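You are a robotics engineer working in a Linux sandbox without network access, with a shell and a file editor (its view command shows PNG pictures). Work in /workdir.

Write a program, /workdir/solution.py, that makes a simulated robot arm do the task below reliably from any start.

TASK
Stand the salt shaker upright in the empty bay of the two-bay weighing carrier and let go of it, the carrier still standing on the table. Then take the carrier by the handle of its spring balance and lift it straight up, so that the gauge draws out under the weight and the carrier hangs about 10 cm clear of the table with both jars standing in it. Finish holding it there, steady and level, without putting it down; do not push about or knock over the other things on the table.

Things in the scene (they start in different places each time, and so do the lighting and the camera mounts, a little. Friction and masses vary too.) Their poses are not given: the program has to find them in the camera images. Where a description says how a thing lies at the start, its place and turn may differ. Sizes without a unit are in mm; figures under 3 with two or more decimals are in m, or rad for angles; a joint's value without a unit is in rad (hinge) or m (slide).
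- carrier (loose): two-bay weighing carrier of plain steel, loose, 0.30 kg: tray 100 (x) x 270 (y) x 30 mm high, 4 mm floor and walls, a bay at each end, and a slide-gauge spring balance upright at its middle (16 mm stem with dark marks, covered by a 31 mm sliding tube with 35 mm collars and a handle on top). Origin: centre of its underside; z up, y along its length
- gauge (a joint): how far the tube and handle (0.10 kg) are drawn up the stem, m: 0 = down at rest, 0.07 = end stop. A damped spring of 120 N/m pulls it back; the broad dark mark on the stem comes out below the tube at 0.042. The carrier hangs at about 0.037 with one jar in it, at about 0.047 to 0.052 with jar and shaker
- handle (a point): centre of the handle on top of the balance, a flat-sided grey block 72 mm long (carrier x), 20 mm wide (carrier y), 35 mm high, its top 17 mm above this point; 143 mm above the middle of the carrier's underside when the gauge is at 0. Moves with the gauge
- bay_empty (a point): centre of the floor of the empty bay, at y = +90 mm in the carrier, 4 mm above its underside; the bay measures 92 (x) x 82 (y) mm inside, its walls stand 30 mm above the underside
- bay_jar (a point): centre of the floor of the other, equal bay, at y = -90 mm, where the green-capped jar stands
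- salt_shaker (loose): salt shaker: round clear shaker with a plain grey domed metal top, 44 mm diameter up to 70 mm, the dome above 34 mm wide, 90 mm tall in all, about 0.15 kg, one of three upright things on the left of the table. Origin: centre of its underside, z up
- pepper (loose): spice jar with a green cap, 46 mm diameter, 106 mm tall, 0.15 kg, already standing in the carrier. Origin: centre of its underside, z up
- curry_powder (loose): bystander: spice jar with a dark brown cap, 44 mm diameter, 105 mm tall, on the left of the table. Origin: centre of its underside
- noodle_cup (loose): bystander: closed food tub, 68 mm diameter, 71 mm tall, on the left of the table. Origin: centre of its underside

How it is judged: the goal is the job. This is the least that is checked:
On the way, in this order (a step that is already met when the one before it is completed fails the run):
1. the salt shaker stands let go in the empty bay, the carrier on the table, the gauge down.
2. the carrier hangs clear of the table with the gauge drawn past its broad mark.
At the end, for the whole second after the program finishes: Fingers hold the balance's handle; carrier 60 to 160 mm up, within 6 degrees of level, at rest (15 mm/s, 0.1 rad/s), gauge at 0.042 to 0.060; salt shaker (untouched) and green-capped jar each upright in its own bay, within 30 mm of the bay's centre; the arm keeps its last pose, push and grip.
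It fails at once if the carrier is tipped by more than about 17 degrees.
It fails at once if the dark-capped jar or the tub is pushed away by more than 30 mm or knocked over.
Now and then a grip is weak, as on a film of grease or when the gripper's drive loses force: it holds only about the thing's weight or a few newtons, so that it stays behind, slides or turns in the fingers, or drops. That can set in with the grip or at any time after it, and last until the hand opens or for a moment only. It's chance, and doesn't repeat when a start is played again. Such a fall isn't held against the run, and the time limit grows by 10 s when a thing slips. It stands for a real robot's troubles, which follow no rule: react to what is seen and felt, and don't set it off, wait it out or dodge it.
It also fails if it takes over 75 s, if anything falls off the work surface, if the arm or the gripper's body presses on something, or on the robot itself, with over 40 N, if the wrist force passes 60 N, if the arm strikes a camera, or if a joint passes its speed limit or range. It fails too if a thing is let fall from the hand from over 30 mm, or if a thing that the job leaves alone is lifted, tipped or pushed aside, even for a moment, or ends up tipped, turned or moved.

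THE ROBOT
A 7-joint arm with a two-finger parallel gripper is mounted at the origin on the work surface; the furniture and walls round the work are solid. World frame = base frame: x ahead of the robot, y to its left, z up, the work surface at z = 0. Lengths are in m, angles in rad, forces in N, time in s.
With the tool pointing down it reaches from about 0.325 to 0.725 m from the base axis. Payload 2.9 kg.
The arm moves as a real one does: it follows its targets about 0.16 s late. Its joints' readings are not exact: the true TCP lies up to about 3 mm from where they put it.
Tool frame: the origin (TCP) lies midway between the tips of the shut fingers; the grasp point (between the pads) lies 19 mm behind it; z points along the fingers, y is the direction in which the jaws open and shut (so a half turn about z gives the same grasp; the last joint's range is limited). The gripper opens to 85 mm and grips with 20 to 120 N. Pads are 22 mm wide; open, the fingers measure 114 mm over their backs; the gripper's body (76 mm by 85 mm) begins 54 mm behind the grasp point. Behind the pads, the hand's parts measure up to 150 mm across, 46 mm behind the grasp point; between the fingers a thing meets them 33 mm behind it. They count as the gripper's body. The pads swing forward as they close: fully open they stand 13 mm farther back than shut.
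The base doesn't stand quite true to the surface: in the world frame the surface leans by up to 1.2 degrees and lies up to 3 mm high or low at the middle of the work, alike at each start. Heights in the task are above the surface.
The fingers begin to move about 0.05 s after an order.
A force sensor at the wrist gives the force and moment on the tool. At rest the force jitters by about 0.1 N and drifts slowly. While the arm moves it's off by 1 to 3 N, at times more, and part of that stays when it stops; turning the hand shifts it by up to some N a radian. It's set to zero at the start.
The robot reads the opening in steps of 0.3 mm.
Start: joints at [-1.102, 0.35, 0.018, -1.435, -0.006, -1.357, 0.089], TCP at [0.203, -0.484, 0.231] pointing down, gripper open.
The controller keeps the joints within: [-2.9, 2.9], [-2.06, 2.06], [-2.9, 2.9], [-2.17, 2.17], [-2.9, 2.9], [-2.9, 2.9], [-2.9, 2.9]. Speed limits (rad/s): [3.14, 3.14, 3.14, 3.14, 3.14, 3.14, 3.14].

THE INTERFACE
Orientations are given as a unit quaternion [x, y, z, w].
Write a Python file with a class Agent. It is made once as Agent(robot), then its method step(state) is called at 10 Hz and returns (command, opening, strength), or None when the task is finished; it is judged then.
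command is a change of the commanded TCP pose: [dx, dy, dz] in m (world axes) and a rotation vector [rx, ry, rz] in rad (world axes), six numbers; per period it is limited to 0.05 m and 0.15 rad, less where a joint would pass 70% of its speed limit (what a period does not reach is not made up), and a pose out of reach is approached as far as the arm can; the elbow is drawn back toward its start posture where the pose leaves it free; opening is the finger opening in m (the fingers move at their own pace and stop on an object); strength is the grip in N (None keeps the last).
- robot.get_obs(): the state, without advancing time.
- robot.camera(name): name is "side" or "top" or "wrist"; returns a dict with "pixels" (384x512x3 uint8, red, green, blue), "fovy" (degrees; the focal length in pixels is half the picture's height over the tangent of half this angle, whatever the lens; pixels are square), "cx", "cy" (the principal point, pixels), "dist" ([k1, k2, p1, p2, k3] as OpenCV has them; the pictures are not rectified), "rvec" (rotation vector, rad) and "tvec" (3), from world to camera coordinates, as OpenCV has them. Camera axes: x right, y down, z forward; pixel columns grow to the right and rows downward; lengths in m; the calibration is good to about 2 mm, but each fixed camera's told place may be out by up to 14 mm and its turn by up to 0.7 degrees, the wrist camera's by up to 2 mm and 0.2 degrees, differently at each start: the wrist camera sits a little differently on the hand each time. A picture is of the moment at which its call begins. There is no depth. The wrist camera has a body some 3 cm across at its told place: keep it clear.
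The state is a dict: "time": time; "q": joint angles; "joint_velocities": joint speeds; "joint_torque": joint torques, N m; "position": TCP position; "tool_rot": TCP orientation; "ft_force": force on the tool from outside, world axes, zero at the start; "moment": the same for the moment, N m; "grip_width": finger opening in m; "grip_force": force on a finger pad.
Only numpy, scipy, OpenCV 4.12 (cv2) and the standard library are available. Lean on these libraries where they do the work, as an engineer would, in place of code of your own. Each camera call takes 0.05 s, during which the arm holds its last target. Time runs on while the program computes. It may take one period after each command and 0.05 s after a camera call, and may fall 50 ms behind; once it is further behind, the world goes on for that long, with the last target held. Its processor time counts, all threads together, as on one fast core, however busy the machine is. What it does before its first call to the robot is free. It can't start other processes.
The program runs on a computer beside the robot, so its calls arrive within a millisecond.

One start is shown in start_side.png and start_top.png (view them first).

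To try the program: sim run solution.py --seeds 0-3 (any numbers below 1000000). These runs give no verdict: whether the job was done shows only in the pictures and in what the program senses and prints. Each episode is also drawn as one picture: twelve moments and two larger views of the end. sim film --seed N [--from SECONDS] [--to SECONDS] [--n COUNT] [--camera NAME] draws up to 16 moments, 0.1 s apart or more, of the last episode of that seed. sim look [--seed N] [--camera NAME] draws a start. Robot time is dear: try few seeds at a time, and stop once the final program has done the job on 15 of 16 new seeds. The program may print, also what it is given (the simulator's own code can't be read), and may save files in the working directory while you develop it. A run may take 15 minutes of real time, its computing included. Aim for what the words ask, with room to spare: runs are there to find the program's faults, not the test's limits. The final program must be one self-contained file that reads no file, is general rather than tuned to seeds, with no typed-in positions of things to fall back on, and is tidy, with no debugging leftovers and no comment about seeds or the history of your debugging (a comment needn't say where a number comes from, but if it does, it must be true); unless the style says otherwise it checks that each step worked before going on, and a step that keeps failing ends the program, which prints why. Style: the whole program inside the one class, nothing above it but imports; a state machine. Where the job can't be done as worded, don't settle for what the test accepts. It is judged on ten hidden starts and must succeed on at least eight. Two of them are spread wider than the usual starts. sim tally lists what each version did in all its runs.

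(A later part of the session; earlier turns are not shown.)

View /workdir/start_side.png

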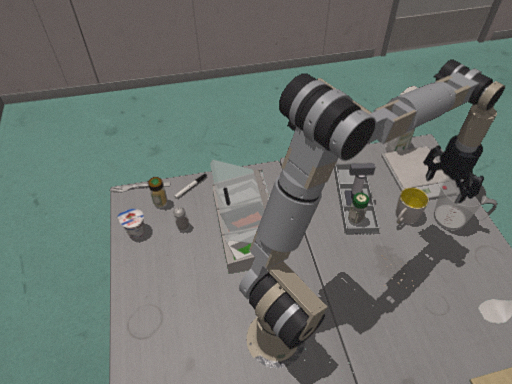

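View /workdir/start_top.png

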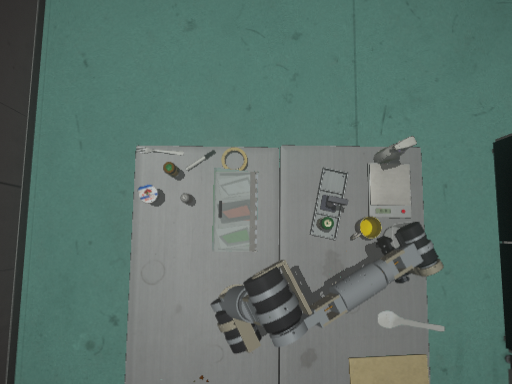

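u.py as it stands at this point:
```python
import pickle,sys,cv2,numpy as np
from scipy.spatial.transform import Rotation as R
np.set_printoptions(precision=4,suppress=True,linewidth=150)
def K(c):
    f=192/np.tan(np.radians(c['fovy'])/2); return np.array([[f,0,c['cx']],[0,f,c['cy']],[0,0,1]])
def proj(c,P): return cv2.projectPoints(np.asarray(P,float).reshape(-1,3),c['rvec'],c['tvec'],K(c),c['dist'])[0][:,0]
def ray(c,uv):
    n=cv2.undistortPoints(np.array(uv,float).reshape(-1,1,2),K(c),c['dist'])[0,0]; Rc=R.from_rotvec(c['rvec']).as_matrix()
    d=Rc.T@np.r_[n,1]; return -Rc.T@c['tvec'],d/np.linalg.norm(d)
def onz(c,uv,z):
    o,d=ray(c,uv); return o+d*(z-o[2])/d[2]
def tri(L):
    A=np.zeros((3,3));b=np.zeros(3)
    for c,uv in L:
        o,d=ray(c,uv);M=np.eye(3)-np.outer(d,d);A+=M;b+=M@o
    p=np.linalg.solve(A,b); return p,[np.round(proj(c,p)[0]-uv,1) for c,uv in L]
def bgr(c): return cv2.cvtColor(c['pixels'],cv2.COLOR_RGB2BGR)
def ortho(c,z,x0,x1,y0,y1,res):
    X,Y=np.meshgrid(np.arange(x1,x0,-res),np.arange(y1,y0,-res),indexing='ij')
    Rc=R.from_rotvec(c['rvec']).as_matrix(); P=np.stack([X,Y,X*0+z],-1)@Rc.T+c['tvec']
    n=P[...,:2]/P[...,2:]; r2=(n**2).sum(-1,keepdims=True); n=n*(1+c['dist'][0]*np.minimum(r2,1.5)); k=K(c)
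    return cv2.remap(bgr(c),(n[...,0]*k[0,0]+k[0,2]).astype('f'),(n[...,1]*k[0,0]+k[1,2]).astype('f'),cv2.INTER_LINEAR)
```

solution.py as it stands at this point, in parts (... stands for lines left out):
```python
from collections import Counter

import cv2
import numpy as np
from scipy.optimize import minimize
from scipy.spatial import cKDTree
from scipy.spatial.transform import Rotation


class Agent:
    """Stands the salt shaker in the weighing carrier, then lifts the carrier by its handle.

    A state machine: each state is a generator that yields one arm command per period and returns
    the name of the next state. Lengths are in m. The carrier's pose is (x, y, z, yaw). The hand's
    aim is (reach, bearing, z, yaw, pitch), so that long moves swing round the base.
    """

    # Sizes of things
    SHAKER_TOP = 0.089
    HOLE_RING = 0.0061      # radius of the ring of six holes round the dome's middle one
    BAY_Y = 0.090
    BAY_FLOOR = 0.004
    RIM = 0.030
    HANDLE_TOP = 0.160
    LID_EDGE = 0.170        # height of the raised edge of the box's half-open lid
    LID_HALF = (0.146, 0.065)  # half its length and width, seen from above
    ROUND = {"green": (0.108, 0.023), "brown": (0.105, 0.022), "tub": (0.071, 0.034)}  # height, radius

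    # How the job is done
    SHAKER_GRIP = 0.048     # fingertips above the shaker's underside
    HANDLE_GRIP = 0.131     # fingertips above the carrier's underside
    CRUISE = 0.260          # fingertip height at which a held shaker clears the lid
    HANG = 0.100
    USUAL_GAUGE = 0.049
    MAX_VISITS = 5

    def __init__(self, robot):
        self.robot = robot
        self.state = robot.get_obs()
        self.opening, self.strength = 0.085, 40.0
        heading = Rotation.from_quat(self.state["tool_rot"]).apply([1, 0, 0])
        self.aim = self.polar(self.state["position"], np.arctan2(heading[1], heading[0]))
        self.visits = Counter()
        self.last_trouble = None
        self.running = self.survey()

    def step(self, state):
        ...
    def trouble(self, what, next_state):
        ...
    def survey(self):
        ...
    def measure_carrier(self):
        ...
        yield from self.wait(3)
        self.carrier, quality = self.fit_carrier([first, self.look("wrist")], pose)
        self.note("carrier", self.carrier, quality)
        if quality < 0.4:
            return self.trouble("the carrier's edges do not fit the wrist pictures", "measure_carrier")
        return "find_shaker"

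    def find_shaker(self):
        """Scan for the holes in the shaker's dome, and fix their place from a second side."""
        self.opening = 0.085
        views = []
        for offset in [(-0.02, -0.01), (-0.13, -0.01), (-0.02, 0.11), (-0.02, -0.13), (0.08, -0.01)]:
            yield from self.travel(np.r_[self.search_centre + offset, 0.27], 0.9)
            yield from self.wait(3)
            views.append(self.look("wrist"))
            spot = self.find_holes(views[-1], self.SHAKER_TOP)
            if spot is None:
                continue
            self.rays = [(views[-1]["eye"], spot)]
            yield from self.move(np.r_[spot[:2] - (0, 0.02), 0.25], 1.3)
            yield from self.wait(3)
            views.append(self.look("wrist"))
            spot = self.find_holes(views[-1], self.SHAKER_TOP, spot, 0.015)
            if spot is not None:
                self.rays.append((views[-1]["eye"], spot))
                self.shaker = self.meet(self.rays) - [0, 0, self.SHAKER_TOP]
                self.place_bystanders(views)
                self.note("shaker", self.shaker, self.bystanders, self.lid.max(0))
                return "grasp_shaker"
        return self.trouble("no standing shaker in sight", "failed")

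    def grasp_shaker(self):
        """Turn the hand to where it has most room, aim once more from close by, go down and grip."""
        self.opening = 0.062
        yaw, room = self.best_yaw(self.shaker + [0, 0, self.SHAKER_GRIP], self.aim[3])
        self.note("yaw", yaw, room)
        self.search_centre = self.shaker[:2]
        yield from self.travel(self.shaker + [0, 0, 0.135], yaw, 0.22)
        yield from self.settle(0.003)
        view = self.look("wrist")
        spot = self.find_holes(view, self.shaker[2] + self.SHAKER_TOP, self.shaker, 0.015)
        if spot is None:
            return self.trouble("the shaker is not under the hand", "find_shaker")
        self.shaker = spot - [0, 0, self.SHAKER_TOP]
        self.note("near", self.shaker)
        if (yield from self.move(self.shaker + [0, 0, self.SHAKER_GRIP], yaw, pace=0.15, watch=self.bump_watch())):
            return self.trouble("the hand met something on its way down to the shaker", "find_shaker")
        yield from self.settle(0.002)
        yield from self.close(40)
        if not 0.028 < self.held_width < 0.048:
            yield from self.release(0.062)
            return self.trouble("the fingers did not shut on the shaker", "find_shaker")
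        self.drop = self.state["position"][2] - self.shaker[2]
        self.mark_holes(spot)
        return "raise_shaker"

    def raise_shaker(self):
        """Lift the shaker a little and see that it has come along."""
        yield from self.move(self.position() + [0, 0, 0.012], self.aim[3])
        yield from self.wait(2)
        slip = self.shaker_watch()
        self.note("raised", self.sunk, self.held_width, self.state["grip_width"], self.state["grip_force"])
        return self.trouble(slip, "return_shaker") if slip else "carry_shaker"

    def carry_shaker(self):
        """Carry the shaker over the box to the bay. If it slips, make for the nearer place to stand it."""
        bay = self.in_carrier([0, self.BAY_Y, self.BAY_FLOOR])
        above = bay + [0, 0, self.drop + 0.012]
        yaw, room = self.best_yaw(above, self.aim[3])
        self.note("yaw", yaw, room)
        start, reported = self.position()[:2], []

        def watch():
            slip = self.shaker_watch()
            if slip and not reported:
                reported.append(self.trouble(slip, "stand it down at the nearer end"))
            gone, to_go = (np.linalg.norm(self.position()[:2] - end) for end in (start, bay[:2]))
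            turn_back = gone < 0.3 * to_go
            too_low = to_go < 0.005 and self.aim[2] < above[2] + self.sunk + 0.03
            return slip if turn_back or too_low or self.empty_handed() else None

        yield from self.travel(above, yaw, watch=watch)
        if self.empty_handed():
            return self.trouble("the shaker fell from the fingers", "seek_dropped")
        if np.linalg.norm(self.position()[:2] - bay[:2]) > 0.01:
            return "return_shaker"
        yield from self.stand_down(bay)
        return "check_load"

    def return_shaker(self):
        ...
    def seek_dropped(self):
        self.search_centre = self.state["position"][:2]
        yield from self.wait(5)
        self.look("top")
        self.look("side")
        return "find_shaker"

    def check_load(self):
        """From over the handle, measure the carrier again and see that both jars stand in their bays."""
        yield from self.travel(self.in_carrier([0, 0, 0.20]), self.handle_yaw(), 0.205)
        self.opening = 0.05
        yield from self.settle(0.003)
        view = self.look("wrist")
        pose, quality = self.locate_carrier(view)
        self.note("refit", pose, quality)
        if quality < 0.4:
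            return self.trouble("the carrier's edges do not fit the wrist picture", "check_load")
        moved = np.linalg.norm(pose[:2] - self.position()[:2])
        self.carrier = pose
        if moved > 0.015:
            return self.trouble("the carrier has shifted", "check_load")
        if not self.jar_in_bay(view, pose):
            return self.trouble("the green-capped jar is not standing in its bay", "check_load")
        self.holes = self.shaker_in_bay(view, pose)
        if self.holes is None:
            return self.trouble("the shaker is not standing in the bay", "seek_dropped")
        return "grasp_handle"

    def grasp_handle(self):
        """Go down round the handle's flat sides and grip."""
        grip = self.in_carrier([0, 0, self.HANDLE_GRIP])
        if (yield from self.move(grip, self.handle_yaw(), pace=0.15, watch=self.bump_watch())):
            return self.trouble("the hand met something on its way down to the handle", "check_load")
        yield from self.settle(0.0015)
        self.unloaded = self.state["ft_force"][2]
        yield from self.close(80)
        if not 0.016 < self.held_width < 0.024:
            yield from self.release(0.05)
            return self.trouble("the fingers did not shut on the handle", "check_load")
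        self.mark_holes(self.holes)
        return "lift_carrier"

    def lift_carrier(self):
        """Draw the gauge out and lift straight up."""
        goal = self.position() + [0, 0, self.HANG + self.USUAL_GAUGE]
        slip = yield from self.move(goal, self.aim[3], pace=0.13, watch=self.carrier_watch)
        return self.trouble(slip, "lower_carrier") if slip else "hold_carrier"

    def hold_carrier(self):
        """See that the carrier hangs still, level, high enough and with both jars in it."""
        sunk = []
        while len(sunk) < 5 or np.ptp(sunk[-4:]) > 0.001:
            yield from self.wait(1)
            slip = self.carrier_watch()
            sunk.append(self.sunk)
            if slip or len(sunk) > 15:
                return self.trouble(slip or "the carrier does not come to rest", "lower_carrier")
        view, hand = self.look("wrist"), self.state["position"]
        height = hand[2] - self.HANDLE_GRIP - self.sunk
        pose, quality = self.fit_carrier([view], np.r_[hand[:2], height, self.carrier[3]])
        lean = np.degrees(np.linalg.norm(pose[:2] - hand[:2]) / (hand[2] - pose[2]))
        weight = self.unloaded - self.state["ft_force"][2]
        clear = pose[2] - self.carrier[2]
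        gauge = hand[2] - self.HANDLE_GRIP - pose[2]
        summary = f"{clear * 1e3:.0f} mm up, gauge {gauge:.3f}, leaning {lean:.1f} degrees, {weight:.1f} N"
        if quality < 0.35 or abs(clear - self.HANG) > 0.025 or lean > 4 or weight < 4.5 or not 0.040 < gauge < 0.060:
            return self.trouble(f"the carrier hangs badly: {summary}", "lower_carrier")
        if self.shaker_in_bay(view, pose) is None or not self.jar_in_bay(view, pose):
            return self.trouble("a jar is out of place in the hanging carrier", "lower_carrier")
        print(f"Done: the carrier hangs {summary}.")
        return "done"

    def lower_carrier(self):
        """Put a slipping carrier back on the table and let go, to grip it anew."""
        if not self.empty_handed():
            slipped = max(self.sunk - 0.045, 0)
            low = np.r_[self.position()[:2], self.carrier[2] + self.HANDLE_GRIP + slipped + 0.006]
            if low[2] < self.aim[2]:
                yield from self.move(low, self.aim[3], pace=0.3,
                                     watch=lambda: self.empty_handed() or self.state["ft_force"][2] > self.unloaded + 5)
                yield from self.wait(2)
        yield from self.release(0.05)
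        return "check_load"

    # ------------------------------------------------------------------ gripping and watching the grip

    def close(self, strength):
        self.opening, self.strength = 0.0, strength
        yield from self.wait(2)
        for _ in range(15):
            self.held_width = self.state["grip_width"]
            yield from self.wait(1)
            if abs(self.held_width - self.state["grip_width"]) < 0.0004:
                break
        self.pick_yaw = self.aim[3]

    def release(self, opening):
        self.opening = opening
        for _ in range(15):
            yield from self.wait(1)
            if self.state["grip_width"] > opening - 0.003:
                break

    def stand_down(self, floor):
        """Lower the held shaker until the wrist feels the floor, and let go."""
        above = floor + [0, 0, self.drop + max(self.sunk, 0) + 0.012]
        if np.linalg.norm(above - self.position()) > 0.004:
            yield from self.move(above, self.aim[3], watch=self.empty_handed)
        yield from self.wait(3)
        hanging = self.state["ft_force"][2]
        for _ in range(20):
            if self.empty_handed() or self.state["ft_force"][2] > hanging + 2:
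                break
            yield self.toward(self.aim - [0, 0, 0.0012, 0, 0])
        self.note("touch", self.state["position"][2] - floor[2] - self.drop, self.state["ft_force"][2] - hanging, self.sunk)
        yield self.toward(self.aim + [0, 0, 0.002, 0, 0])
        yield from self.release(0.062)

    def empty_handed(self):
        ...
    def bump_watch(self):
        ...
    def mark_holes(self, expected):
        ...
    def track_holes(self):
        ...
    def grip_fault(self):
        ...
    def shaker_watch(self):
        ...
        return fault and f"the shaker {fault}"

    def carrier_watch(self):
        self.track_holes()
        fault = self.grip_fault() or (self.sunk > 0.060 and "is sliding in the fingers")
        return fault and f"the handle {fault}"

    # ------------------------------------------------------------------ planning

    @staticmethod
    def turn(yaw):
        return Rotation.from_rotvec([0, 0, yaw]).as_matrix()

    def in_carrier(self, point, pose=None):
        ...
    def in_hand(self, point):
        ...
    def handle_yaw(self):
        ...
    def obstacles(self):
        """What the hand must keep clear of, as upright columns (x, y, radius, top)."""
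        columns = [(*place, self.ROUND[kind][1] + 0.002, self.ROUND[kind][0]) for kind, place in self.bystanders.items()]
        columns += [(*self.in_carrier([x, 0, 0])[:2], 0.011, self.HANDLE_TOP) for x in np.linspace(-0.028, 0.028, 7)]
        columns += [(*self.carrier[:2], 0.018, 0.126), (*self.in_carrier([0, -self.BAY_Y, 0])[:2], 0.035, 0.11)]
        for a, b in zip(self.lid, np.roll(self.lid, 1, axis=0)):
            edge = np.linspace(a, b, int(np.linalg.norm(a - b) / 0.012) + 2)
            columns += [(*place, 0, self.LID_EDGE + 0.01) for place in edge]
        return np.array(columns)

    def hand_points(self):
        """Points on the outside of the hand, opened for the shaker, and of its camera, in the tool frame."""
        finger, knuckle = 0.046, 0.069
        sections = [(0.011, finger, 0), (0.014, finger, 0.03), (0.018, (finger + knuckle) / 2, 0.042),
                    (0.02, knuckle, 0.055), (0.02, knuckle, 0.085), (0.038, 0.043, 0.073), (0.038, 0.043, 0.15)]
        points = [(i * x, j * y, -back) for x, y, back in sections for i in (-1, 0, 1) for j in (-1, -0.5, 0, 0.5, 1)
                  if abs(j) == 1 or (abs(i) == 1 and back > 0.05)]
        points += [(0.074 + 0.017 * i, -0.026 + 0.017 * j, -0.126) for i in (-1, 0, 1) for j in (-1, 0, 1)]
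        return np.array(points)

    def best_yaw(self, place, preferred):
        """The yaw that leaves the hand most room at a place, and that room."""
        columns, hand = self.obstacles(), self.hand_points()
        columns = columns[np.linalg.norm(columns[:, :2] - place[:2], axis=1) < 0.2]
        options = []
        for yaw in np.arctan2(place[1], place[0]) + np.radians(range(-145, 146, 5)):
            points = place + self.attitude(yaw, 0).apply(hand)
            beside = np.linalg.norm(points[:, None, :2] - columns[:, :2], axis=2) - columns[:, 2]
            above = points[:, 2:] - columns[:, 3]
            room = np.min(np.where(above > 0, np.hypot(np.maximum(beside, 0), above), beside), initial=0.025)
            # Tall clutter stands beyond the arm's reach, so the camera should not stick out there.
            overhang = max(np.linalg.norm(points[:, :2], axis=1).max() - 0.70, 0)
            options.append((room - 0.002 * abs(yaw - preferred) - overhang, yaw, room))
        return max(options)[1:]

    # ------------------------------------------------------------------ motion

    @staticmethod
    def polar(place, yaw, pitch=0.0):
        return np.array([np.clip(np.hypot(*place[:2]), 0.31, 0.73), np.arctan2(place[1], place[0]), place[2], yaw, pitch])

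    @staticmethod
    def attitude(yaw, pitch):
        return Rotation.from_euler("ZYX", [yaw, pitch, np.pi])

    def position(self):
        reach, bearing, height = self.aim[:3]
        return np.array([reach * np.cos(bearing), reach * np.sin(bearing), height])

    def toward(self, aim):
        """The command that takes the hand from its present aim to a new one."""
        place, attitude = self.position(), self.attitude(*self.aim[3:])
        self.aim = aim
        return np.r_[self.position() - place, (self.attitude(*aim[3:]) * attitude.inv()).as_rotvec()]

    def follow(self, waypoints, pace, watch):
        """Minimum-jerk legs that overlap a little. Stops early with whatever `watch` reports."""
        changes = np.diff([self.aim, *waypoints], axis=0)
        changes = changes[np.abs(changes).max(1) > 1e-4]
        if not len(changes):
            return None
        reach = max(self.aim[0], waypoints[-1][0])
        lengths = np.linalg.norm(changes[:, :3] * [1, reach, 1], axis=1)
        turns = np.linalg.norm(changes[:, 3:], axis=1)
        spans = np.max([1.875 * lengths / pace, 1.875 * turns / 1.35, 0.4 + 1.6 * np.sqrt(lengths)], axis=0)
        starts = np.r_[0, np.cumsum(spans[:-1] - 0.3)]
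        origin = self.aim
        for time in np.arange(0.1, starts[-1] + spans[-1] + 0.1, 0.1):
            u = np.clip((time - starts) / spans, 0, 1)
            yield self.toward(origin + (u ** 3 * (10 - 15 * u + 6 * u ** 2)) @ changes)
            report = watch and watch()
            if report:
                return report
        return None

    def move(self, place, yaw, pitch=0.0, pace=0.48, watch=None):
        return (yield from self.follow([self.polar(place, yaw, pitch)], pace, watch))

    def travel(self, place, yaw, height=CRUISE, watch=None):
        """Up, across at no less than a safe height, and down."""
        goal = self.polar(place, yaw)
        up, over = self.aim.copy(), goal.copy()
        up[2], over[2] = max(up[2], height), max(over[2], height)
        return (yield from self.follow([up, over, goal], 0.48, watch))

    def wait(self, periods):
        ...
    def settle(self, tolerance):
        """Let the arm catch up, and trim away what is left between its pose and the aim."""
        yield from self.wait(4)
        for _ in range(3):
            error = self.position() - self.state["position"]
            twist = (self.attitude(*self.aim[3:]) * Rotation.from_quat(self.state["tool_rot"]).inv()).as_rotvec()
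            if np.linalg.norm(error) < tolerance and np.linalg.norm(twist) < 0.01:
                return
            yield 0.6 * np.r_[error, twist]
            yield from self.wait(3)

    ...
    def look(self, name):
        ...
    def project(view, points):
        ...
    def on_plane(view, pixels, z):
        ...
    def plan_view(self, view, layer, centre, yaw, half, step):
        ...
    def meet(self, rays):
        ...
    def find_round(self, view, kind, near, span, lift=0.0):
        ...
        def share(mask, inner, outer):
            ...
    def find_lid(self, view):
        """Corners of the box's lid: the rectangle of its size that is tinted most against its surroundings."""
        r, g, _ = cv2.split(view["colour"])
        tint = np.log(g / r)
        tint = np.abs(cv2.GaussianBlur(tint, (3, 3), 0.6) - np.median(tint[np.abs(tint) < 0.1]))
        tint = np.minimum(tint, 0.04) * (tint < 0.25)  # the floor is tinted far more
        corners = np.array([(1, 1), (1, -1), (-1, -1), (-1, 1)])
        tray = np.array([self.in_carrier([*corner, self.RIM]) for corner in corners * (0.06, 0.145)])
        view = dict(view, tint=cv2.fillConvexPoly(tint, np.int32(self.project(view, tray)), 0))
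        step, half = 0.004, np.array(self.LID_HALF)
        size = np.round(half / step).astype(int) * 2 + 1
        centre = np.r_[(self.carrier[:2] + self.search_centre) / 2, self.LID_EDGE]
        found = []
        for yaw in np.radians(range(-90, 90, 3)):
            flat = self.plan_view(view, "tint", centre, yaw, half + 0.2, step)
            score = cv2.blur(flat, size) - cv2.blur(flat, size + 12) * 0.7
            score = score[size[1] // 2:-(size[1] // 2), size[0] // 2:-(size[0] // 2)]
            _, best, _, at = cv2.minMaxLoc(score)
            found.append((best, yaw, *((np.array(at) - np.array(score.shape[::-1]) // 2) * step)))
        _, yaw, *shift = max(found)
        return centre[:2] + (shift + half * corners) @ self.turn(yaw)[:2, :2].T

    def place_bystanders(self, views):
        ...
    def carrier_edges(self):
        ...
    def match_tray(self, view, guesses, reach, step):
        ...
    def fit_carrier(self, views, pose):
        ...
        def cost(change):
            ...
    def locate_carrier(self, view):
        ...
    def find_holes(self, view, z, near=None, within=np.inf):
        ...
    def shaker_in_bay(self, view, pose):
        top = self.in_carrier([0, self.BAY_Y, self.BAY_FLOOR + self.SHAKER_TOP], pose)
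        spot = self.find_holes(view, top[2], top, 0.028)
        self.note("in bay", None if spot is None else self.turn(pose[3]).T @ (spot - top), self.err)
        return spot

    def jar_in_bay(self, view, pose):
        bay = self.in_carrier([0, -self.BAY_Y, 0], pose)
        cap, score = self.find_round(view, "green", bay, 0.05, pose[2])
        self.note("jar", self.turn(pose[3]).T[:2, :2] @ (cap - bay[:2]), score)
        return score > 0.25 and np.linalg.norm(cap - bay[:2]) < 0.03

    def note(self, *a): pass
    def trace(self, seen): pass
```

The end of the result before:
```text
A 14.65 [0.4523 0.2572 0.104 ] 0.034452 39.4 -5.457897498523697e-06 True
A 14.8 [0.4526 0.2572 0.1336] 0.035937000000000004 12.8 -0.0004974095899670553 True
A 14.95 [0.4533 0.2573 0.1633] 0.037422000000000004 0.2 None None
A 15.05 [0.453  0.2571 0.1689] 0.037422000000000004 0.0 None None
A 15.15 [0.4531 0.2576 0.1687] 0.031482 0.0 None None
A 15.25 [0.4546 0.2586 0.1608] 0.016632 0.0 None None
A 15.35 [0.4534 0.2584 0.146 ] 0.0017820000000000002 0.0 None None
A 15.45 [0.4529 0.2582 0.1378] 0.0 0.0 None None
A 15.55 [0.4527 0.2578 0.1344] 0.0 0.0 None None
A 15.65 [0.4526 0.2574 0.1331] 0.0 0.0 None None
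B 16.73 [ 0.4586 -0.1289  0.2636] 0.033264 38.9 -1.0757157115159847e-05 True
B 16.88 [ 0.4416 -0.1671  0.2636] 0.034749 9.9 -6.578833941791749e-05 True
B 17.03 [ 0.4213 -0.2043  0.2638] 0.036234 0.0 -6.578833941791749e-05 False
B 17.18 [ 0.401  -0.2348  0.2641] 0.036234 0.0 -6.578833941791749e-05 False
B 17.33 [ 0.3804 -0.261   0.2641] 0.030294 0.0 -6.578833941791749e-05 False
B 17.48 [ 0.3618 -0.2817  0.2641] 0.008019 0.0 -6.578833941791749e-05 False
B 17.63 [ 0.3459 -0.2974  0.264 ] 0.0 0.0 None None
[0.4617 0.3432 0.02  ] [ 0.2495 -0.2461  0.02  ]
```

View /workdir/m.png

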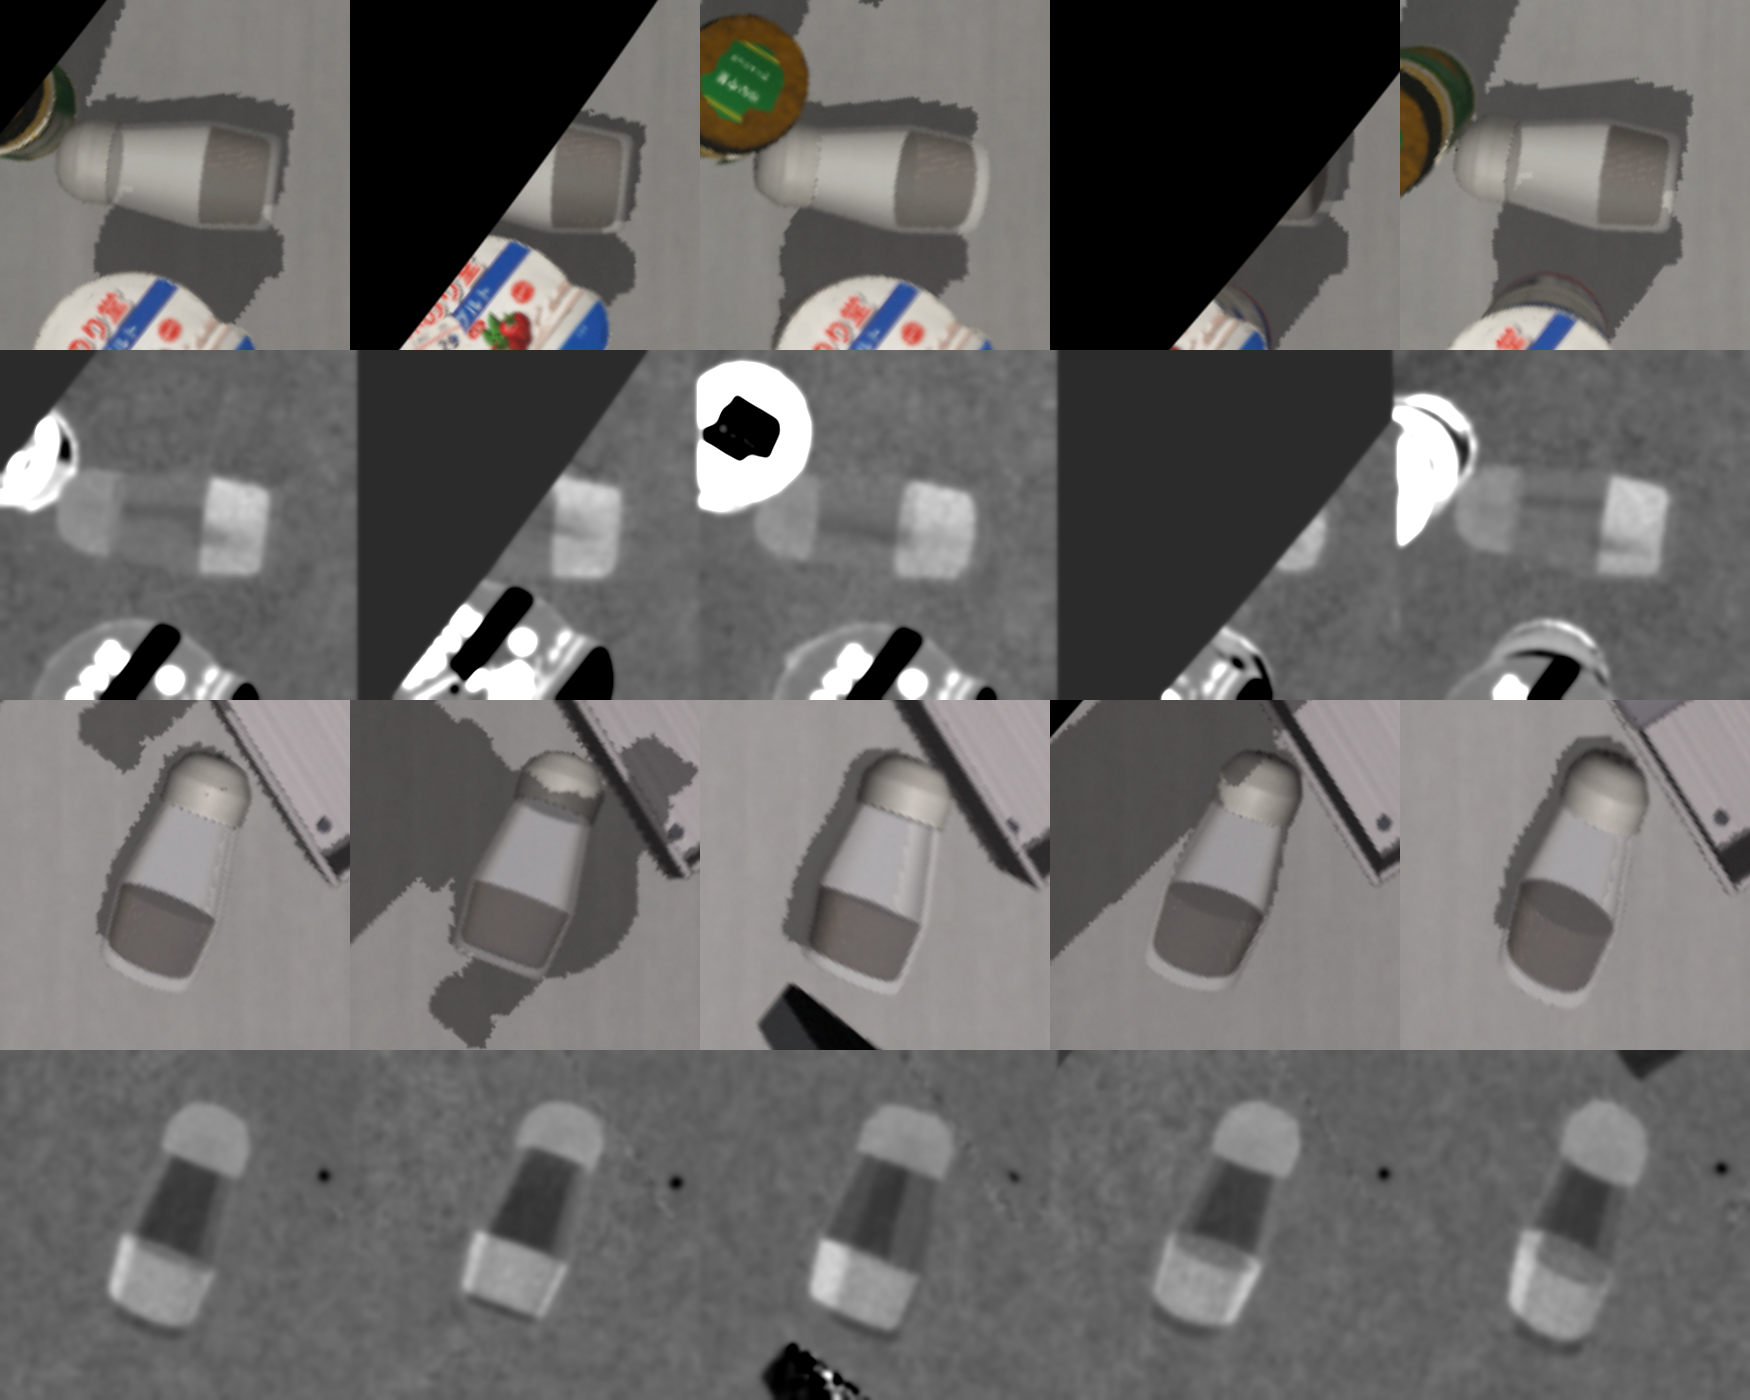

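```bash
cd /workdir; cat > t5.py <<'E'
from u import *
from solution import Agent
sh,log=pickle.load(open('d/rA.pkl','rb'))
class Rb:
    def get_obs(s): return log[0]
a=Agent(Rb()); a.lid=np.array([[.505,.092],[.505,-.04],[.213,-.04],[.213,.092]]); a.carrier=np.array([.45,-.3,0,0])
rng=np.random.default_rng(0); S=np.array([[.42,.18],[.51,.26],[.42,.335]]); out=[]
for w in (.04,.055):
  out=[]
  while len(out)<400:
    p=S[rng.permutation(3)]+rng.uniform(-w,w,(3,2))
    if np.linalg.norm(p[0]-p[1])<.068 or np.linalg.norm(p[0]-p[2])<.076 or np.linalg.norm(p[1]-p[2])<.076: continue
    a.bystanders=dict(brown=p[1],tub=p[2]); y,r=a.best_yaw(np.r_[p[0],.048],1.3); out.append((r,y,*p.ravel()))
  o=np.array(sorted(out)); print(np.percentile(o[:,0],[0,1,3,5,10,25,50])); print(o[:5])
out=[]
a.bystanders=dict(brown=S[1],tub=S[2])
for i in range(400):
    a.carrier=np.array([rng.uniform(.32,.56),rng.uniform(-.40,-.21),0,rng.uniform(0,6.28)])
    b=a.in_carrier([0,.09,.052]); y,r=a.best_yaw(b,rng.uniform(.3,1.8)); cam=b+a.attitude(y,0).apply([.074,-.026,-.143])
    out.append((r,np.hypot(*(cam[:2]-[.58,-.53])),np.hypot(*b[:2]),y,*a.carrier))
o=np.array(sorted(out)); print(o[:4]); print(o[o[:,1].argsort()][:5]); print(o[:,2].min(),o[:,2].max())
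E
python3 t5.py
```

```text
[0.009  0.0101 0.0171 0.0196 0.0228 0.025  0.025 ]
[[0.009  1.61   0.4531 0.1407 0.4981 0.2325 0.4174 0.3675]
 [0.0094 1.6112 0.4525 0.1411 0.4283 0.3028 0.5398 0.2968]
 [0.0095 1.5348 0.4326 0.14   0.3834 0.3368 0.4859 0.2378]
 [0.0097 1.5268 0.4453 0.1402 0.4486 0.2977 0.5284 0.2341]
 [0.0101 1.6128 0.4475 0.1403 0.5233 0.2814 0.4061 0.3635]]
[0.0039 0.0043 0.0049 0.0062 0.0168 0.025  0.025 ]
[[0.0039 1.4449 0.4139 0.1328 0.4629 0.2681 0.4699 0.3754]
 [0.0041 1.1535 0.4426 0.1277 0.4298 0.3184 0.5377 0.2931]
 [0.0042 1.3236 0.4608 0.1307 0.4265 0.2868 0.5456 0.2901]
 [0.0042 1.7462 0.4696 0.1263 0.4029 0.3282 0.4992 0.2081]
 [0.0043 1.3868 0.379  0.1339 0.4597 0.2576 0.3806 0.3709]]
[[ 0.0131  0.2019  0.6591  1.7668  0.5328 -0.3861  0.      2.4583]
 [ 0.0139  0.2333  0.6888  1.9833  0.5023 -0.3316  0.      4.4085]
 [ 0.0147  0.198   0.6828  1.8809  0.4622 -0.3746  0.      4.2705]
 [ 0.0151  0.2506  0.6506  1.9568  0.464  -0.3169  0.      4.2962]]
[[ 0.0233  0.0876  0.7545 -3.1187  0.547  -0.3788  0.      4.2559]
 [ 0.025   0.1115  0.6126 -0.4851  0.3578 -0.3816  0.      3.7821]
 [ 0.025   0.1118  0.601  -1.4188  0.4573 -0.3067  0.      3.0775]
 [ 0.025   0.1147  0.6048 -1.5861  0.4437 -0.3068  0.      3.293 ]
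 [ 0.025   0.1193  0.5942 -0.6936  0.3817 -0.3379  0.      3.6067]]
0.3137956104658447 0.7545964132961702
```

```bash
cd /workdir; python3 - <<'E'
import re
s=open('solution.py').read()
def rep(a,b):
    global s
    assert a in s,a
    s=s.replace(a,b)
def between(a,b,new):
    global s
    i=s.index(a); j=s.index(b,i); s=s[:i]+new+s[j:]
s=re.sub(r"\n +self\.(note|trace)\(.*","",s)
s=re.sub(r"\n +self\.err = .*","",s)
rep("\n    def note(self, *a): pass\n    def trace(self, seen): pass\n","")
# no pitch
rep("(reach, bearing, z, yaw, pitch), so that","(reach, bearing, z, yaw), pointing down, so that")
rep("""def polar(place, yaw, pitch=0.0):
        return np.array([np.clip(np.hypot(*place[:2]), 0.31, 0.73), np.arctan2(place[1], place[0]), place[2], yaw, pitch])""","""def polar(place, yaw):
        return np.array([np.clip(np.hypot(*place[:2]), 0.315, 0.73), np.arctan2(place[1], place[0]), place[2], yaw])""")
rep("""def attitude(yaw, pitch):
        return Rotation.from_euler("ZYX", [yaw, pitch, np.pi])""","""def attitude(yaw):
        return Rotation.from_euler("ZX", [yaw, np.pi])""")
s=s.replace("self.attitude(*self.aim[3:])","self.attitude(self.aim[3])").replace("self.attitude(*aim[3:])","self.attitude(aim[3])").replace("self.attitude(yaw, 0)","self.attitude(yaw)")
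rep("def move(self, place, yaw, pitch=0.0, pace","def move(self, place, yaw, pace"); rep("self.polar(place, yaw, pitch)","self.polar(place, yaw)")
rep("turns = np.linalg.norm(changes[:, 3:], axis=1)","turns = np.maximum(np.abs(changes[:, 3]), 0.75 * np.abs(changes[:, 3] - changes[:, 1]))  # hand, last joint")
rep("    LID_HALF = (0.146, 0.065)  # half its length and width, seen from above","    LID = (0.292, 0.130)    # the lid's length and width, seen from above")
rep("np.array(self.LID_HALF)","np.array(self.LID) / 2")
rep("    CRUISE = 0.260 ","    SHAKER_OPENING = 0.062\n    HANDLE_OPENING = 0.050\n    CRUISE = 0.260 ")
rep("    HANG = 0.100\n    USUAL_GAUGE = 0.049\n    MAX_VISITS = 5\n","    HANG = 0.100            # the carrier's height at the end\n    USUAL_GAUGE = 0.049     # the gauge under the loaded carrier\n    MAX_VISITS = 5          # to any one state\n")
rep("""        self.running = self.survey()
""","""        self.carrier = self.shaker = None       # pose; middle of the underside
        self.bystanders = self.lid = None       # places by kind; corners
        self.search_centre = None               # where to look for the shaker
        self.held_width = self.unloaded = None  # opening when gripped; upward force before gripping
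        self.tip_height = None                  # fingertips above the held shaker's underside
        self.holes = self.mark = None           # the shaker's holes: in the world; in the hand
        self.sunk = 0.0                         # how far they have since sunk along the fingers
        self.running = self.survey()
""")
between("    def find_shaker(self):","    def check_load(self):",'''    def find_shaker(self):
        """Scan for the holes in the shaker's dome, and fix their place from a second side."""
        self.opening = 0.085
        yaw = np.arctan2(self.search_centre[1], self.search_centre[0]) + 0.35
        views = []
        for offset in [(-0.02, 0), (-0.13, 0), (0.09, 0), (-0.02, -0.16), (-0.02, 0.16)]:
            yield from self.travel(np.r_[self.search_centre + self.turn(yaw)[:2, :2] @ offset, 0.27], yaw)
            yield from self.wait(3)
            views.append(self.look("wrist"))
            first = self.find_holes(views[-1], self.SHAKER_TOP)
            if first is None:
                continue
            yield from self.move(np.r_[first[:2] - 0.02 * self.turn(yaw)[:2, 0], 0.25], yaw + 0.4)
            yield from self.wait(3)
            views.append(self.look("wrist"))
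            second = self.find_holes(views[-1], self.SHAKER_TOP, first, 0.015)
            if second is not None:
                top = self.meet([(views[-2]["eye"], first), (views[-1]["eye"], second)])
                self.shaker = top - [0, 0, self.SHAKER_TOP]
                self.search_centre = top[:2]
                self.place_bystanders(views)
                return "grasp_shaker"
        return self.trouble("no standing shaker in sight", "failed")

    def grasp_shaker(self):
        """Turn the hand to where it has most room, aim once more from close by, go down and grip."""
        self.opening = self.SHAKER_OPENING
        grip = np.array([0, 0, self.SHAKER_GRIP])
        yaw, offset, room = self.plan_hand(self.shaker + grip)
        if room < -0.005:
            return self.trouble("there is no room for the hand round the shaker", "failed")
        yield from self.travel(self.shaker + offset + [0, 0, 0.135], yaw, 0.22)
        yield from self.settle(0.003)
        self.holes = self.find_holes(self.look("wrist"), self.shaker[2] + self.SHAKER_TOP, self.shaker, 0.015)
        if self.holes is None:
            return self.trouble("the shaker is not under the hand", "find_shaker")
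        self.shaker = self.holes - [0, 0, self.SHAKER_TOP]
        if (yield from self.move(self.shaker + offset + grip, yaw, pace=0.15, watch=self.bump_watch())):
            return self.trouble("the hand met something on its way down to the shaker", "find_shaker")
        yield from self.settle(0.002)
        yield from self.close(40)
        if not 0.028 < self.held_width < 0.048:
            yield from self.release(self.SHAKER_OPENING)
            return self.trouble("the fingers did not shut on the shaker", "find_shaker")
        self.tip_height = self.state["position"][2] - self.shaker[2]
        self.mark_holes()
        return "carry_shaker"

    def carry_shaker(self):
        """Carry the shaker over the box to the bay. If it slips, stand it down at the nearer end."""
        pick, pick_yaw = np.r_[self.position()[:2], self.shaker[2]], self.aim[3]
        bay = self.in_carrier([0, self.BAY_Y, self.BAY_FLOOR])
        above = bay + [0, 0, self.tip_height + 0.012]
        yaw, offset, _ = self.plan_hand(above)

        def watch():
            gone, to_go = (np.linalg.norm(self.position()[:2] - end[:2]) for end in (pick, bay + offset))
            if min(gone, to_go) < 0.03:
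                self.track_holes()
            slip = self.grip_fault(0.003)
            turn_back = gone < 0.05
            arrived = to_go < 0.002 and self.aim[2] < above[2] + self.sunk + 0.03
            return slip if turn_back or arrived or self.empty_handed() else None

        yield from self.move(self.position() + [0, 0, 0.012], pick_yaw)
        yield from self.wait(2)
        slip = watch() or (yield from self.travel(above + offset, yaw, watch=watch))
        if np.linalg.norm(self.position()[:2] - bay[:2]) < 0.03:
            yield from self.stand_down(bay + offset, yaw)
            return self.trouble(f"the shaker {slip}", "check_load") if slip else "check_load"
        if np.linalg.norm(self.position()[:2] - pick[:2]) < 0.05:
            yield from self.stand_down(pick, pick_yaw)
            return self.trouble(f"the shaker {slip}", "find_shaker")
        self.search_centre = self.state["position"][:2]
        return self.trouble(f"the shaker {slip}", "measure_carrier")

''')
rep("self.opening = 0.05\n","self.opening = self.HANDLE_OPENING\n"); s=s.replace("self.release(0.05)","self.release(self.HANDLE_OPENING)")
rep('''            return self.trouble("the shaker is not standing in the bay", "seek_dropped")''','''            self.search_centre = self.in_carrier([0, self.BAY_Y, 0])[:2]
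            return self.trouble("the shaker is not standing in the bay", "find_shaker")''')
rep("        self.unloaded = self.state[\"ft_force\"][2]\n        yield from self.close(80)","        yield from self.close(80)")
rep("self.mark_holes(self.holes)","self.mark_holes()")
rep('''        self.opening, self.strength = 0.0, strength
''','''        self.unloaded = self.state["ft_force"][2]
        self.opening, self.strength = 0.0, strength
''')
rep("        self.pick_yaw = self.aim[3]\n","")
between("    def hold_carrier(self):","    # ------------------------------------------------------------------ gripping",'''    def hold_carrier(self):
        """See that the carrier hangs still, level, high enough and with both jars in it."""
        sunk = []
        while len(sunk) < 5 or np.ptp(sunk[-4:]) > 0.001:
            yield from self.wait(1)
            slip = self.carrier_watch()
            sunk.append(self.sunk)
            if slip or len(sunk) > 15:
                return self.trouble(slip or "the carrier does not come to rest", "lower_carrier")
        view, hand = self.look("wrist"), self.state["position"]
        expected = np.r_[hand[:2], hand[2] - self.HANDLE_GRIP - self.sunk, self.carrier[3]]
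        pose, quality = self.fit_carrier([view], expected)
        clear = pose[2] - self.carrier[2]
        lean = np.degrees(np.linalg.norm(pose[:2] - hand[:2]) / (hand[2] - pose[2]))
        summary = f"{clear * 1e3:.0f} mm up, gauge {self.sunk:.3f}, {lean:.1f} degrees off plumb, {self.load():.1f} N"
        if quality < 0.35 or abs(clear - self.HANG) > 0.025 or lean > 4 or self.load() < 4.5:
            return self.trouble(f"the carrier hangs badly: {summary}", "lower_carrier")
        if self.shaker_in_bay(view, pose) is None or not self.jar_in_bay(view, pose):
            return self.trouble("a jar is out of place in the hanging carrier", "lower_carrier")
        print(f"Done: the carrier hangs {summary}.")
        return "done"

    def lower_carrier(self):
        """Put a slipping carrier back on the table, ease the gauge down and let go, to grip it anew."""
        down = self.carrier[2] + self.HANDLE_GRIP
        if not self.empty_handed() and self.aim[2] > down + 0.035:
            yield from self.move(np.r_[self.position()[:2], down + 0.035], self.aim[3], watch=self.empty_handed)
            yield from self.wait(1)
        while not self.empty_handed() and self.load() > 2 and self.aim[2] > down + 0.005:
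            yield self.toward(self.aim - [0, 0, 0.003, 0])
        yield from self.release(self.HANDLE_OPENING)
        return "check_load"

''')
between("    def stand_down(","    # ------------------------------------------------------------------ planning",'''    def stand_down(self, floor, yaw):
        """Lower the held shaker until the wrist feels the floor, and let go."""
        contact = floor[2] + self.tip_height + max(self.sunk, 0)
        above = np.r_[floor[:2], min(contact + 0.012, self.aim[2])]
        bumped = self.bump_watch()
        if not self.empty_handed():
            yield from self.move(above, yaw, watch=lambda: self.empty_handed() or bumped())
            yield from self.wait(3)
        while not self.empty_handed() and self.load() > -1.5 and self.aim[2] > contact - 0.010:
            yield self.toward(self.aim - [0, 0, 0.0012, 0])
        yield self.toward(self.aim + [0, 0, 0.002, 0])
        yield from self.release(self.SHAKER_OPENING)

    def load(self):
        """The downward pull on the hand, against what it was before gripping."""
        return self.unloaded - self.state["ft_force"][2]

    def empty_handed(self):
        return self.state["grip_width"] < self.held_width - 0.008

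    def bump_watch(self):
        free = self.state["ft_force"].copy()
        return lambda: np.linalg.norm(self.state["ft_force"] - free) > 8

    def mark_holes(self):
        """Note where the shaker's holes lie in the hand's frame, now that it has gripped."""
        seen = self.find_holes(self.look("wrist"), self.holes[2], self.holes, 0.01)
        self.mark = self.in_hand(self.holes if seen is None else seen)
        self.sunk = 0.0

    def track_holes(self):
        """Update how far the holes have sunk, along the fingers, since they were marked."""
        view = self.look("wrist")
        hand = Rotation.from_quat(self.state["tool_rot"])
        expected = self.state["position"] + hand.apply(self.mark + [0, 0, self.sunk])
        seen = self.find_holes(view, expected[2], expected, 0.02)
        if seen is not None:
            eye = self.in_hand(view["eye"])
            ray = self.in_hand(seen) - eye
            self.sunk = np.linalg.lstsq(np.c_[[0, 0, 1], -ray], eye - self.mark, rcond=None)[0][0]

    def grip_fault(self, sinking_allowed):
        """What is wrong with the held thing, or None."""
        if self.empty_handed():
            return "has left the fingers"
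        if abs(self.state["grip_width"] - self.held_width) > 0.003:
            return "has shifted between the fingers"
        if self.state["grip_force"] < 0.4 * self.strength:
            return "is held with too little force"
        if abs(self.sunk) > sinking_allowed:
            return "has slid in the fingers"
        return None

    def carrier_watch(self):
        self.track_holes()
        fault = self.grip_fault(0.060)
        return fault and f"the handle {fault}"

''')
between("        for a, b in zip(self.lid","        return np.array(columns)",'''        lid = self.lid - 0.02 * np.sign(self.lid - self.lid.mean(0))
        for a, b in zip(lid, np.roll(lid, 1, axis=0)):
            edge = np.linspace(a, b, int(np.linalg.norm(a - b) / 0.012) + 2)
            columns += [(*place, 0.02, self.LID_EDGE + 0.01) for place in edge]
''')
rep("finger, knuckle = 0.046, 0.069","finger, knuckle = self.SHAKER_OPENING / 2 + 0.015, 0.069")
between("    def best_yaw(","    # ------------------------------------------------------------------ motion",'''    def plan_hand(self, place):
        """The yaw, and the small offset along the pads, that leave the hand most room at a place; and that room."""
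        columns, hand = self.obstacles(), self.hand_points()
        columns = columns[np.linalg.norm(columns[:, :2] - place[:2], axis=1) < 0.2]
        options = []
        for yaw in np.arctan2(place[1], place[0]) + np.radians(range(-145, 146, 5)):
            for nudge in (0, -0.005, 0.005):
                offset = nudge * self.turn(yaw)[:, 0]
                points = place + offset + self.attitude(yaw).apply(hand)
                beside = cdist(points[:, :2], columns[:, :2]) - columns[:, 2]
                above = points[:, 2:] - columns[:, 3]
                room = np.min(np.where(above > 0, np.hypot(np.maximum(beside, 0), above), beside), initial=0.025)
                # Tall clutter stands beyond the arm's reach, so the camera should not stick out there.
                overhang = max(np.linalg.norm(points[:, :2], axis=1).max() - 0.70, 0)
                worth = room + min(room, 0.010) - overhang - 0.002 * abs(yaw - self.aim[3]) - 1.5 * abs(nudge)
                options.append((worth, yaw, offset, room))
        return max(options, key=lambda option: option[0])[1:]

''')
rep("from scipy.spatial.transform","from scipy.spatial.distance import cdist\nfrom scipy.spatial.transform")
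rep("""        spot = self.find_holes(view, top[2], top, 0.028)
        return spot
""","""        return self.find_holes(view, top[2], top, 0.028)
""")
rep("""        slip = watch() or (yield from self.travel(above + offset, yaw, watch=watch))
""","""        slip = watch() or (yield from self.travel(above + offset, yaw, watch=watch))
""")
rep("""            yield from self.move(above, yaw, watch=lambda: self.empty_handed() or bumped())
            yield from self.wait(3)
""","""            stopped = yield from self.move(above, yaw, watch=lambda: self.empty_handed() or bumped())
            if not stopped:
                yield from self.settle(0.005)
""")
open('solution.py','w').write(s)
E
sed -n 1,260p solution.py; awk 'length>120{print FILENAME":"NR": "length}' solution.py
```

```text
from collections import Counter

import cv2
import numpy as np
from scipy.optimize import minimize
from scipy.spatial import cKDTree
from scipy.spatial.distance import cdist
from scipy.spatial.transform import Rotation


class Agent:
    """Stands the salt shaker in the weighing carrier, then lifts the carrier by its handle.

    A state machine: each state is a generator that yields one arm command per period and returns
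    the name of the next state. Lengths are in m. The carrier's pose is (x, y, z, yaw). The hand's
    aim is (reach, bearing, z, yaw), pointing down, so that long moves swing round the base.
    """

    # Sizes of things
    SHAKER_TOP = 0.089
    HOLE_RING = 0.0061      # radius of the ring of six holes round the dome's middle one
    BAY_Y = 0.090
    BAY_FLOOR = 0.004
    RIM = 0.030
    HANDLE_TOP = 0.160
    LID_EDGE = 0.170        # height of the raised edge of the box's half-open lid
    LID = (0.292, 0.130)    # the lid's length and width, seen from above
    ROUND = {"green": (0.108, 0.023), "brown": (0.105, 0.022), "tub": (0.071, 0.034)}  # height, radius

    # How the job is done
    SHAKER_GRIP = 0.048     # fingertips above the shaker's underside
    HANDLE_GRIP = 0.131     # fingertips above the carrier's underside
    SHAKER_OPENING = 0.062
    HANDLE_OPENING = 0.050
    CRUISE = 0.260          # fingertip height at which a held shaker clears the lid
    HANG = 0.100            # the carrier's height at the end
    USUAL_GAUGE = 0.049     # the gauge under the loaded carrier
    MAX_VISITS = 5          # to any one state

    def __init__(self, robot):
        self.robot = robot
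        self.state = robot.get_obs()
        self.opening, self.strength = 0.085, 40.0
        heading = Rotation.from_quat(self.state["tool_rot"]).apply([1, 0, 0])
        self.aim = self.polar(self.state["position"], np.arctan2(heading[1], heading[0]))
        self.visits = Counter()
        self.last_trouble = None
        self.carrier = self.shaker = None       # pose; middle of the underside
        self.bystanders = self.lid = None       # places by kind; corners
        self.search_centre = None               # where to look for the shaker
        self.held_width = self.unloaded = None  # opening when gripped; upward force before gripping
        self.tip_height = None                  # fingertips above the held shaker's underside
        self.holes = self.mark = None           # the shaker's holes: in the world; in the hand
        self.sunk = 0.0                         # how far they have since sunk along the fingers
        self.running = self.survey()

    def step(self, state):
        self.state = state
        while True:
            try:
                return next(self.running), self.opening, self.strength
            except StopIteration as end:
                name = end.value
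            self.visits[name] += 1
            if name == "done":
                return None
            if name == "failed" or self.visits[name] > self.MAX_VISITS:
                print(f"Giving up: {self.last_trouble}.")
                return None
            self.running = getattr(self, name)()

    def trouble(self, what, next_state):
        self.last_trouble = what
        print(f"{self.state['time']:.1f} s: {what}; next: {next_state}")
        return next_state

    # ------------------------------------------------------------------ states

    def survey(self):
        """Find the carrier, the bystanders and the box's lid roughly, from above."""
        yield from self.wait(1)
        view = self.look("top")
        found = {kind: self.find_round(view, kind, (0.4, 0), 0.6) for kind in self.ROUND}
        for kind, (_, score) in found.items():
            if score < 0.1:
                return self.trouble(f"no {kind} top in the overhead picture", "survey")
        cap = found.pop("green")[0]
        self.bystanders = {kind: place for kind, (place, _) in found.items()}
        guesses = [(*(cap + self.turn(yaw)[:2, 1] * self.BAY_Y), 0, yaw) for yaw in np.radians(range(0, 360, 3))]
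        self.carrier = self.match_tray(view, guesses, 0.018, 0.002)
        self.search_centre = np.mean(list(self.bystanders.values()), axis=0)
        self.lid = self.find_lid(view)
        return "measure_carrier"

    def measure_carrier(self):
        """Fit the carrier's edges in two wrist pictures."""
        yaw = self.handle_yaw()
        yield from self.travel(np.r_[self.carrier[:2], 0.27], yaw)
        yield from self.wait(3)
        first = self.look("wrist")
        pose, _ = self.locate_carrier(first)
        yield from self.move(np.r_[pose[:2], 0.21] - 0.04 * self.turn(yaw)[:, 0], yaw)
        yield from self.wait(3)
        self.carrier, quality = self.fit_carrier([first, self.look("wrist")], pose)
        if quality < 0.4:
            return self.trouble("the carrier's edges do not fit the wrist pictures", "measure_carrier")
        return "find_shaker"

    def find_shaker(self):
        """Scan for the holes in the shaker's dome, and fix their place from a second side."""
        self.opening = 0.085
        yaw = np.arctan2(self.search_centre[1], self.search_centre[0]) + 0.35
        views = []
        for offset in [(-0.02, 0), (-0.13, 0), (0.09, 0), (-0.02, -0.16), (-0.02, 0.16)]:
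            yield from self.travel(np.r_[self.search_centre + self.turn(yaw)[:2, :2] @ offset, 0.27], yaw)
            yield from self.wait(3)
            views.append(self.look("wrist"))
            first = self.find_holes(views[-1], self.SHAKER_TOP)
            if first is None:
                continue
            yield from self.move(np.r_[first[:2] - 0.02 * self.turn(yaw)[:2, 0], 0.25], yaw + 0.4)
            yield from self.wait(3)
            views.append(self.look("wrist"))
            second = self.find_holes(views[-1], self.SHAKER_TOP, first, 0.015)
            if second is not None:
                top = self.meet([(views[-2]["eye"], first), (views[-1]["eye"], second)])
                self.shaker = top - [0, 0, self.SHAKER_TOP]
                self.search_centre = top[:2]
                self.place_bystanders(views)
                return "grasp_shaker"
        return self.trouble("no standing shaker in sight", "failed")

    def grasp_shaker(self):
        """Turn the hand to where it has most room, aim once more from close by, go down and grip."""
        self.opening = self.SHAKER_OPENING
        grip = np.array([0, 0, self.SHAKER_GRIP])
        yaw, offset, room = self.plan_hand(self.shaker + grip)
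        if room < -0.005:
            return self.trouble("there is no room for the hand round the shaker", "failed")
        yield from self.travel(self.shaker + offset + [0, 0, 0.135], yaw, 0.22)
        yield from self.settle(0.003)
        self.holes = self.find_holes(self.look("wrist"), self.shaker[2] + self.SHAKER_TOP, self.shaker, 0.015)
        if self.holes is None:
            return self.trouble("the shaker is not under the hand", "find_shaker")
        self.shaker = self.holes - [0, 0, self.SHAKER_TOP]
        if (yield from self.move(self.shaker + offset + grip, yaw, pace=0.15, watch=self.bump_watch())):
            return self.trouble("the hand met something on its way down to the shaker", "find_shaker")
        yield from self.settle(0.002)
        yield from self.close(40)
        if not 0.028 < self.held_width < 0.048:
            yield from self.release(self.SHAKER_OPENING)
            return self.trouble("the fingers did not shut on the shaker", "find_shaker")
        self.tip_height = self.state["position"][2] - self.shaker[2]
        self.mark_holes()
        return "carry_shaker"

    def carry_shaker(self):
        """Carry the shaker over the box to the bay. If it slips, stand it down at the nearer end."""
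        pick, pick_yaw = np.r_[self.position()[:2], self.shaker[2]], self.aim[3]
        bay = self.in_carrier([0, self.BAY_Y, self.BAY_FLOOR])
        above = bay + [0, 0, self.tip_height + 0.012]
        yaw, offset, _ = self.plan_hand(above)

        def watch():
            gone, to_go = (np.linalg.norm(self.position()[:2] - end[:2]) for end in (pick, bay + offset))
            if min(gone, to_go) < 0.03:
                self.track_holes()
            slip = self.grip_fault(0.003)
            turn_back = gone < 0.05
            arrived = to_go < 0.002 and self.aim[2] < above[2] + self.sunk + 0.03
            return slip if turn_back or arrived or self.empty_handed() else None

        yield from self.move(self.position() + [0, 0, 0.012], pick_yaw)
        yield from self.wait(2)
        slip = watch() or (yield from self.travel(above + offset, yaw, watch=watch))
        if np.linalg.norm(self.position()[:2] - bay[:2]) < 0.03:
            yield from self.stand_down(bay + offset, yaw)
            return self.trouble(f"the shaker {slip}", "check_load") if slip else "check_load"
        if np.linalg.norm(self.position()[:2] - pick[:2]) < 0.05:
            yield from self.stand_down(pick, pick_yaw)
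            return self.trouble(f"the shaker {slip}", "find_shaker")
        self.search_centre = self.state["position"][:2]
        return self.trouble(f"the shaker {slip}", "measure_carrier")

    def check_load(self):
        """From over the handle, measure the carrier again and see that both jars stand in their bays."""
        yield from self.travel(self.in_carrier([0, 0, 0.20]), self.handle_yaw(), 0.205)
        self.opening = self.HANDLE_OPENING
        yield from self.settle(0.003)
        view = self.look("wrist")
        pose, quality = self.locate_carrier(view)
        if quality < 0.4:
            return self.trouble("the carrier's edges do not fit the wrist picture", "check_load")
        moved = np.linalg.norm(pose[:2] - self.position()[:2])
        self.carrier = pose
        if moved > 0.015:
            return self.trouble("the carrier has shifted", "check_load")
        if not self.jar_in_bay(view, pose):
            return self.trouble("the green-capped jar is not standing in its bay", "check_load")
        self.holes = self.shaker_in_bay(view, pose)
        if self.holes is None:
            self.search_centre = self.in_carrier([0, self.BAY_Y, 0])[:2]
            return self.trouble("the shaker is not standing in the bay", "find_shaker")
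        return "grasp_handle"

    def grasp_handle(self):
        """Go down round the handle's flat sides and grip."""
        grip = self.in_carrier([0, 0, self.HANDLE_GRIP])
        if (yield from self.move(grip, self.handle_yaw(), pace=0.15, watch=self.bump_watch())):
            return self.trouble("the hand met something on its way down to the handle", "check_load")
        yield from self.settle(0.0015)
        yield from self.close(80)
        if not 0.016 < self.held_width < 0.024:
            yield from self.release(self.HANDLE_OPENING)
            return self.trouble("the fingers did not shut on the handle", "check_load")
        self.mark_holes()
        return "lift_carrier"

    def lift_carrier(self):
        """Draw the gauge out and lift straight up."""
        goal = self.position() + [0, 0, self.HANG + self.USUAL_GAUGE]
        slip = yield from self.move(goal, self.aim[3], pace=0.13, watch=self.carrier_watch)
        return self.trouble(slip, "lower_carrier") if slip else "hold_carrier"

    def hold_carrier(self):
        """See that the carrier hangs still, level, high enough and with both jars in it."""
        sunk = []
        while len(sunk) < 5 or np.ptp(sunk[-4:]) > 0.001:
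            yield from self.wait(1)
            slip = self.carrier_watch()
            sunk.append(self.sunk)
            if slip or len(sunk) > 15:
                return self.trouble(slip or "the carrier does not come to rest", "lower_carrier")
        view, hand = self.look("wrist"), self.state["position"]
        expected = np.r_[hand[:2], hand[2] - self.HANDLE_GRIP - self.sunk, self.carrier[3]]
        pose, quality = self.fit_carrier([view], expected)
        clear = pose[2] - self.carrier[2]
        lean = np.degrees(np.linalg.norm(pose[:2] - hand[:2]) / (hand[2] - pose[2]))
        summary = f"{clear * 1e3:.0f} mm up, gauge {self.sunk:.3f}, {lean:.1f} degrees off plumb, {self.load():.1f} N"
        if quality < 0.35 or abs(clear - self.HANG) > 0.025 or lean > 4 or self.load() < 4.5:
            return self.trouble(f"the carrier hangs badly: {summary}", "lower_carrier")
        if self.shaker_in_bay(view, pose) is None or not self.jar_in_bay(view, pose):
            return self.trouble("a jar is out of place in the hanging carrier", "lower_carrier")
        print(f"Done: the carrier hangs {summary}.")
        return "done"

    def lower_carrier(self):
        """Put a slipping carrier back on the table, ease the gauge down and let go, to grip it anew."""
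        down = self.carrier[2] + self.HANDLE_GRIP
        if not self.empty_handed() and self.aim[2] > down + 0.035:
            yield from self.move(np.r_[self.position()[:2], down + 0.035], self.aim[3], watch=self.empty_handed)
            yield from self.wait(1)
        while not self.empty_handed() and self.load() > 2 and self.aim[2] > down + 0.005:
            yield self.toward(self.aim - [0, 0, 0.003, 0])
        yield from self.release(self.HANDLE_OPENING)
        return "check_load"

    # ------------------------------------------------------------------ gripping and watching the grip

    def close(self, strength):
solution.py:356: 121
solution.py:623: 123
```

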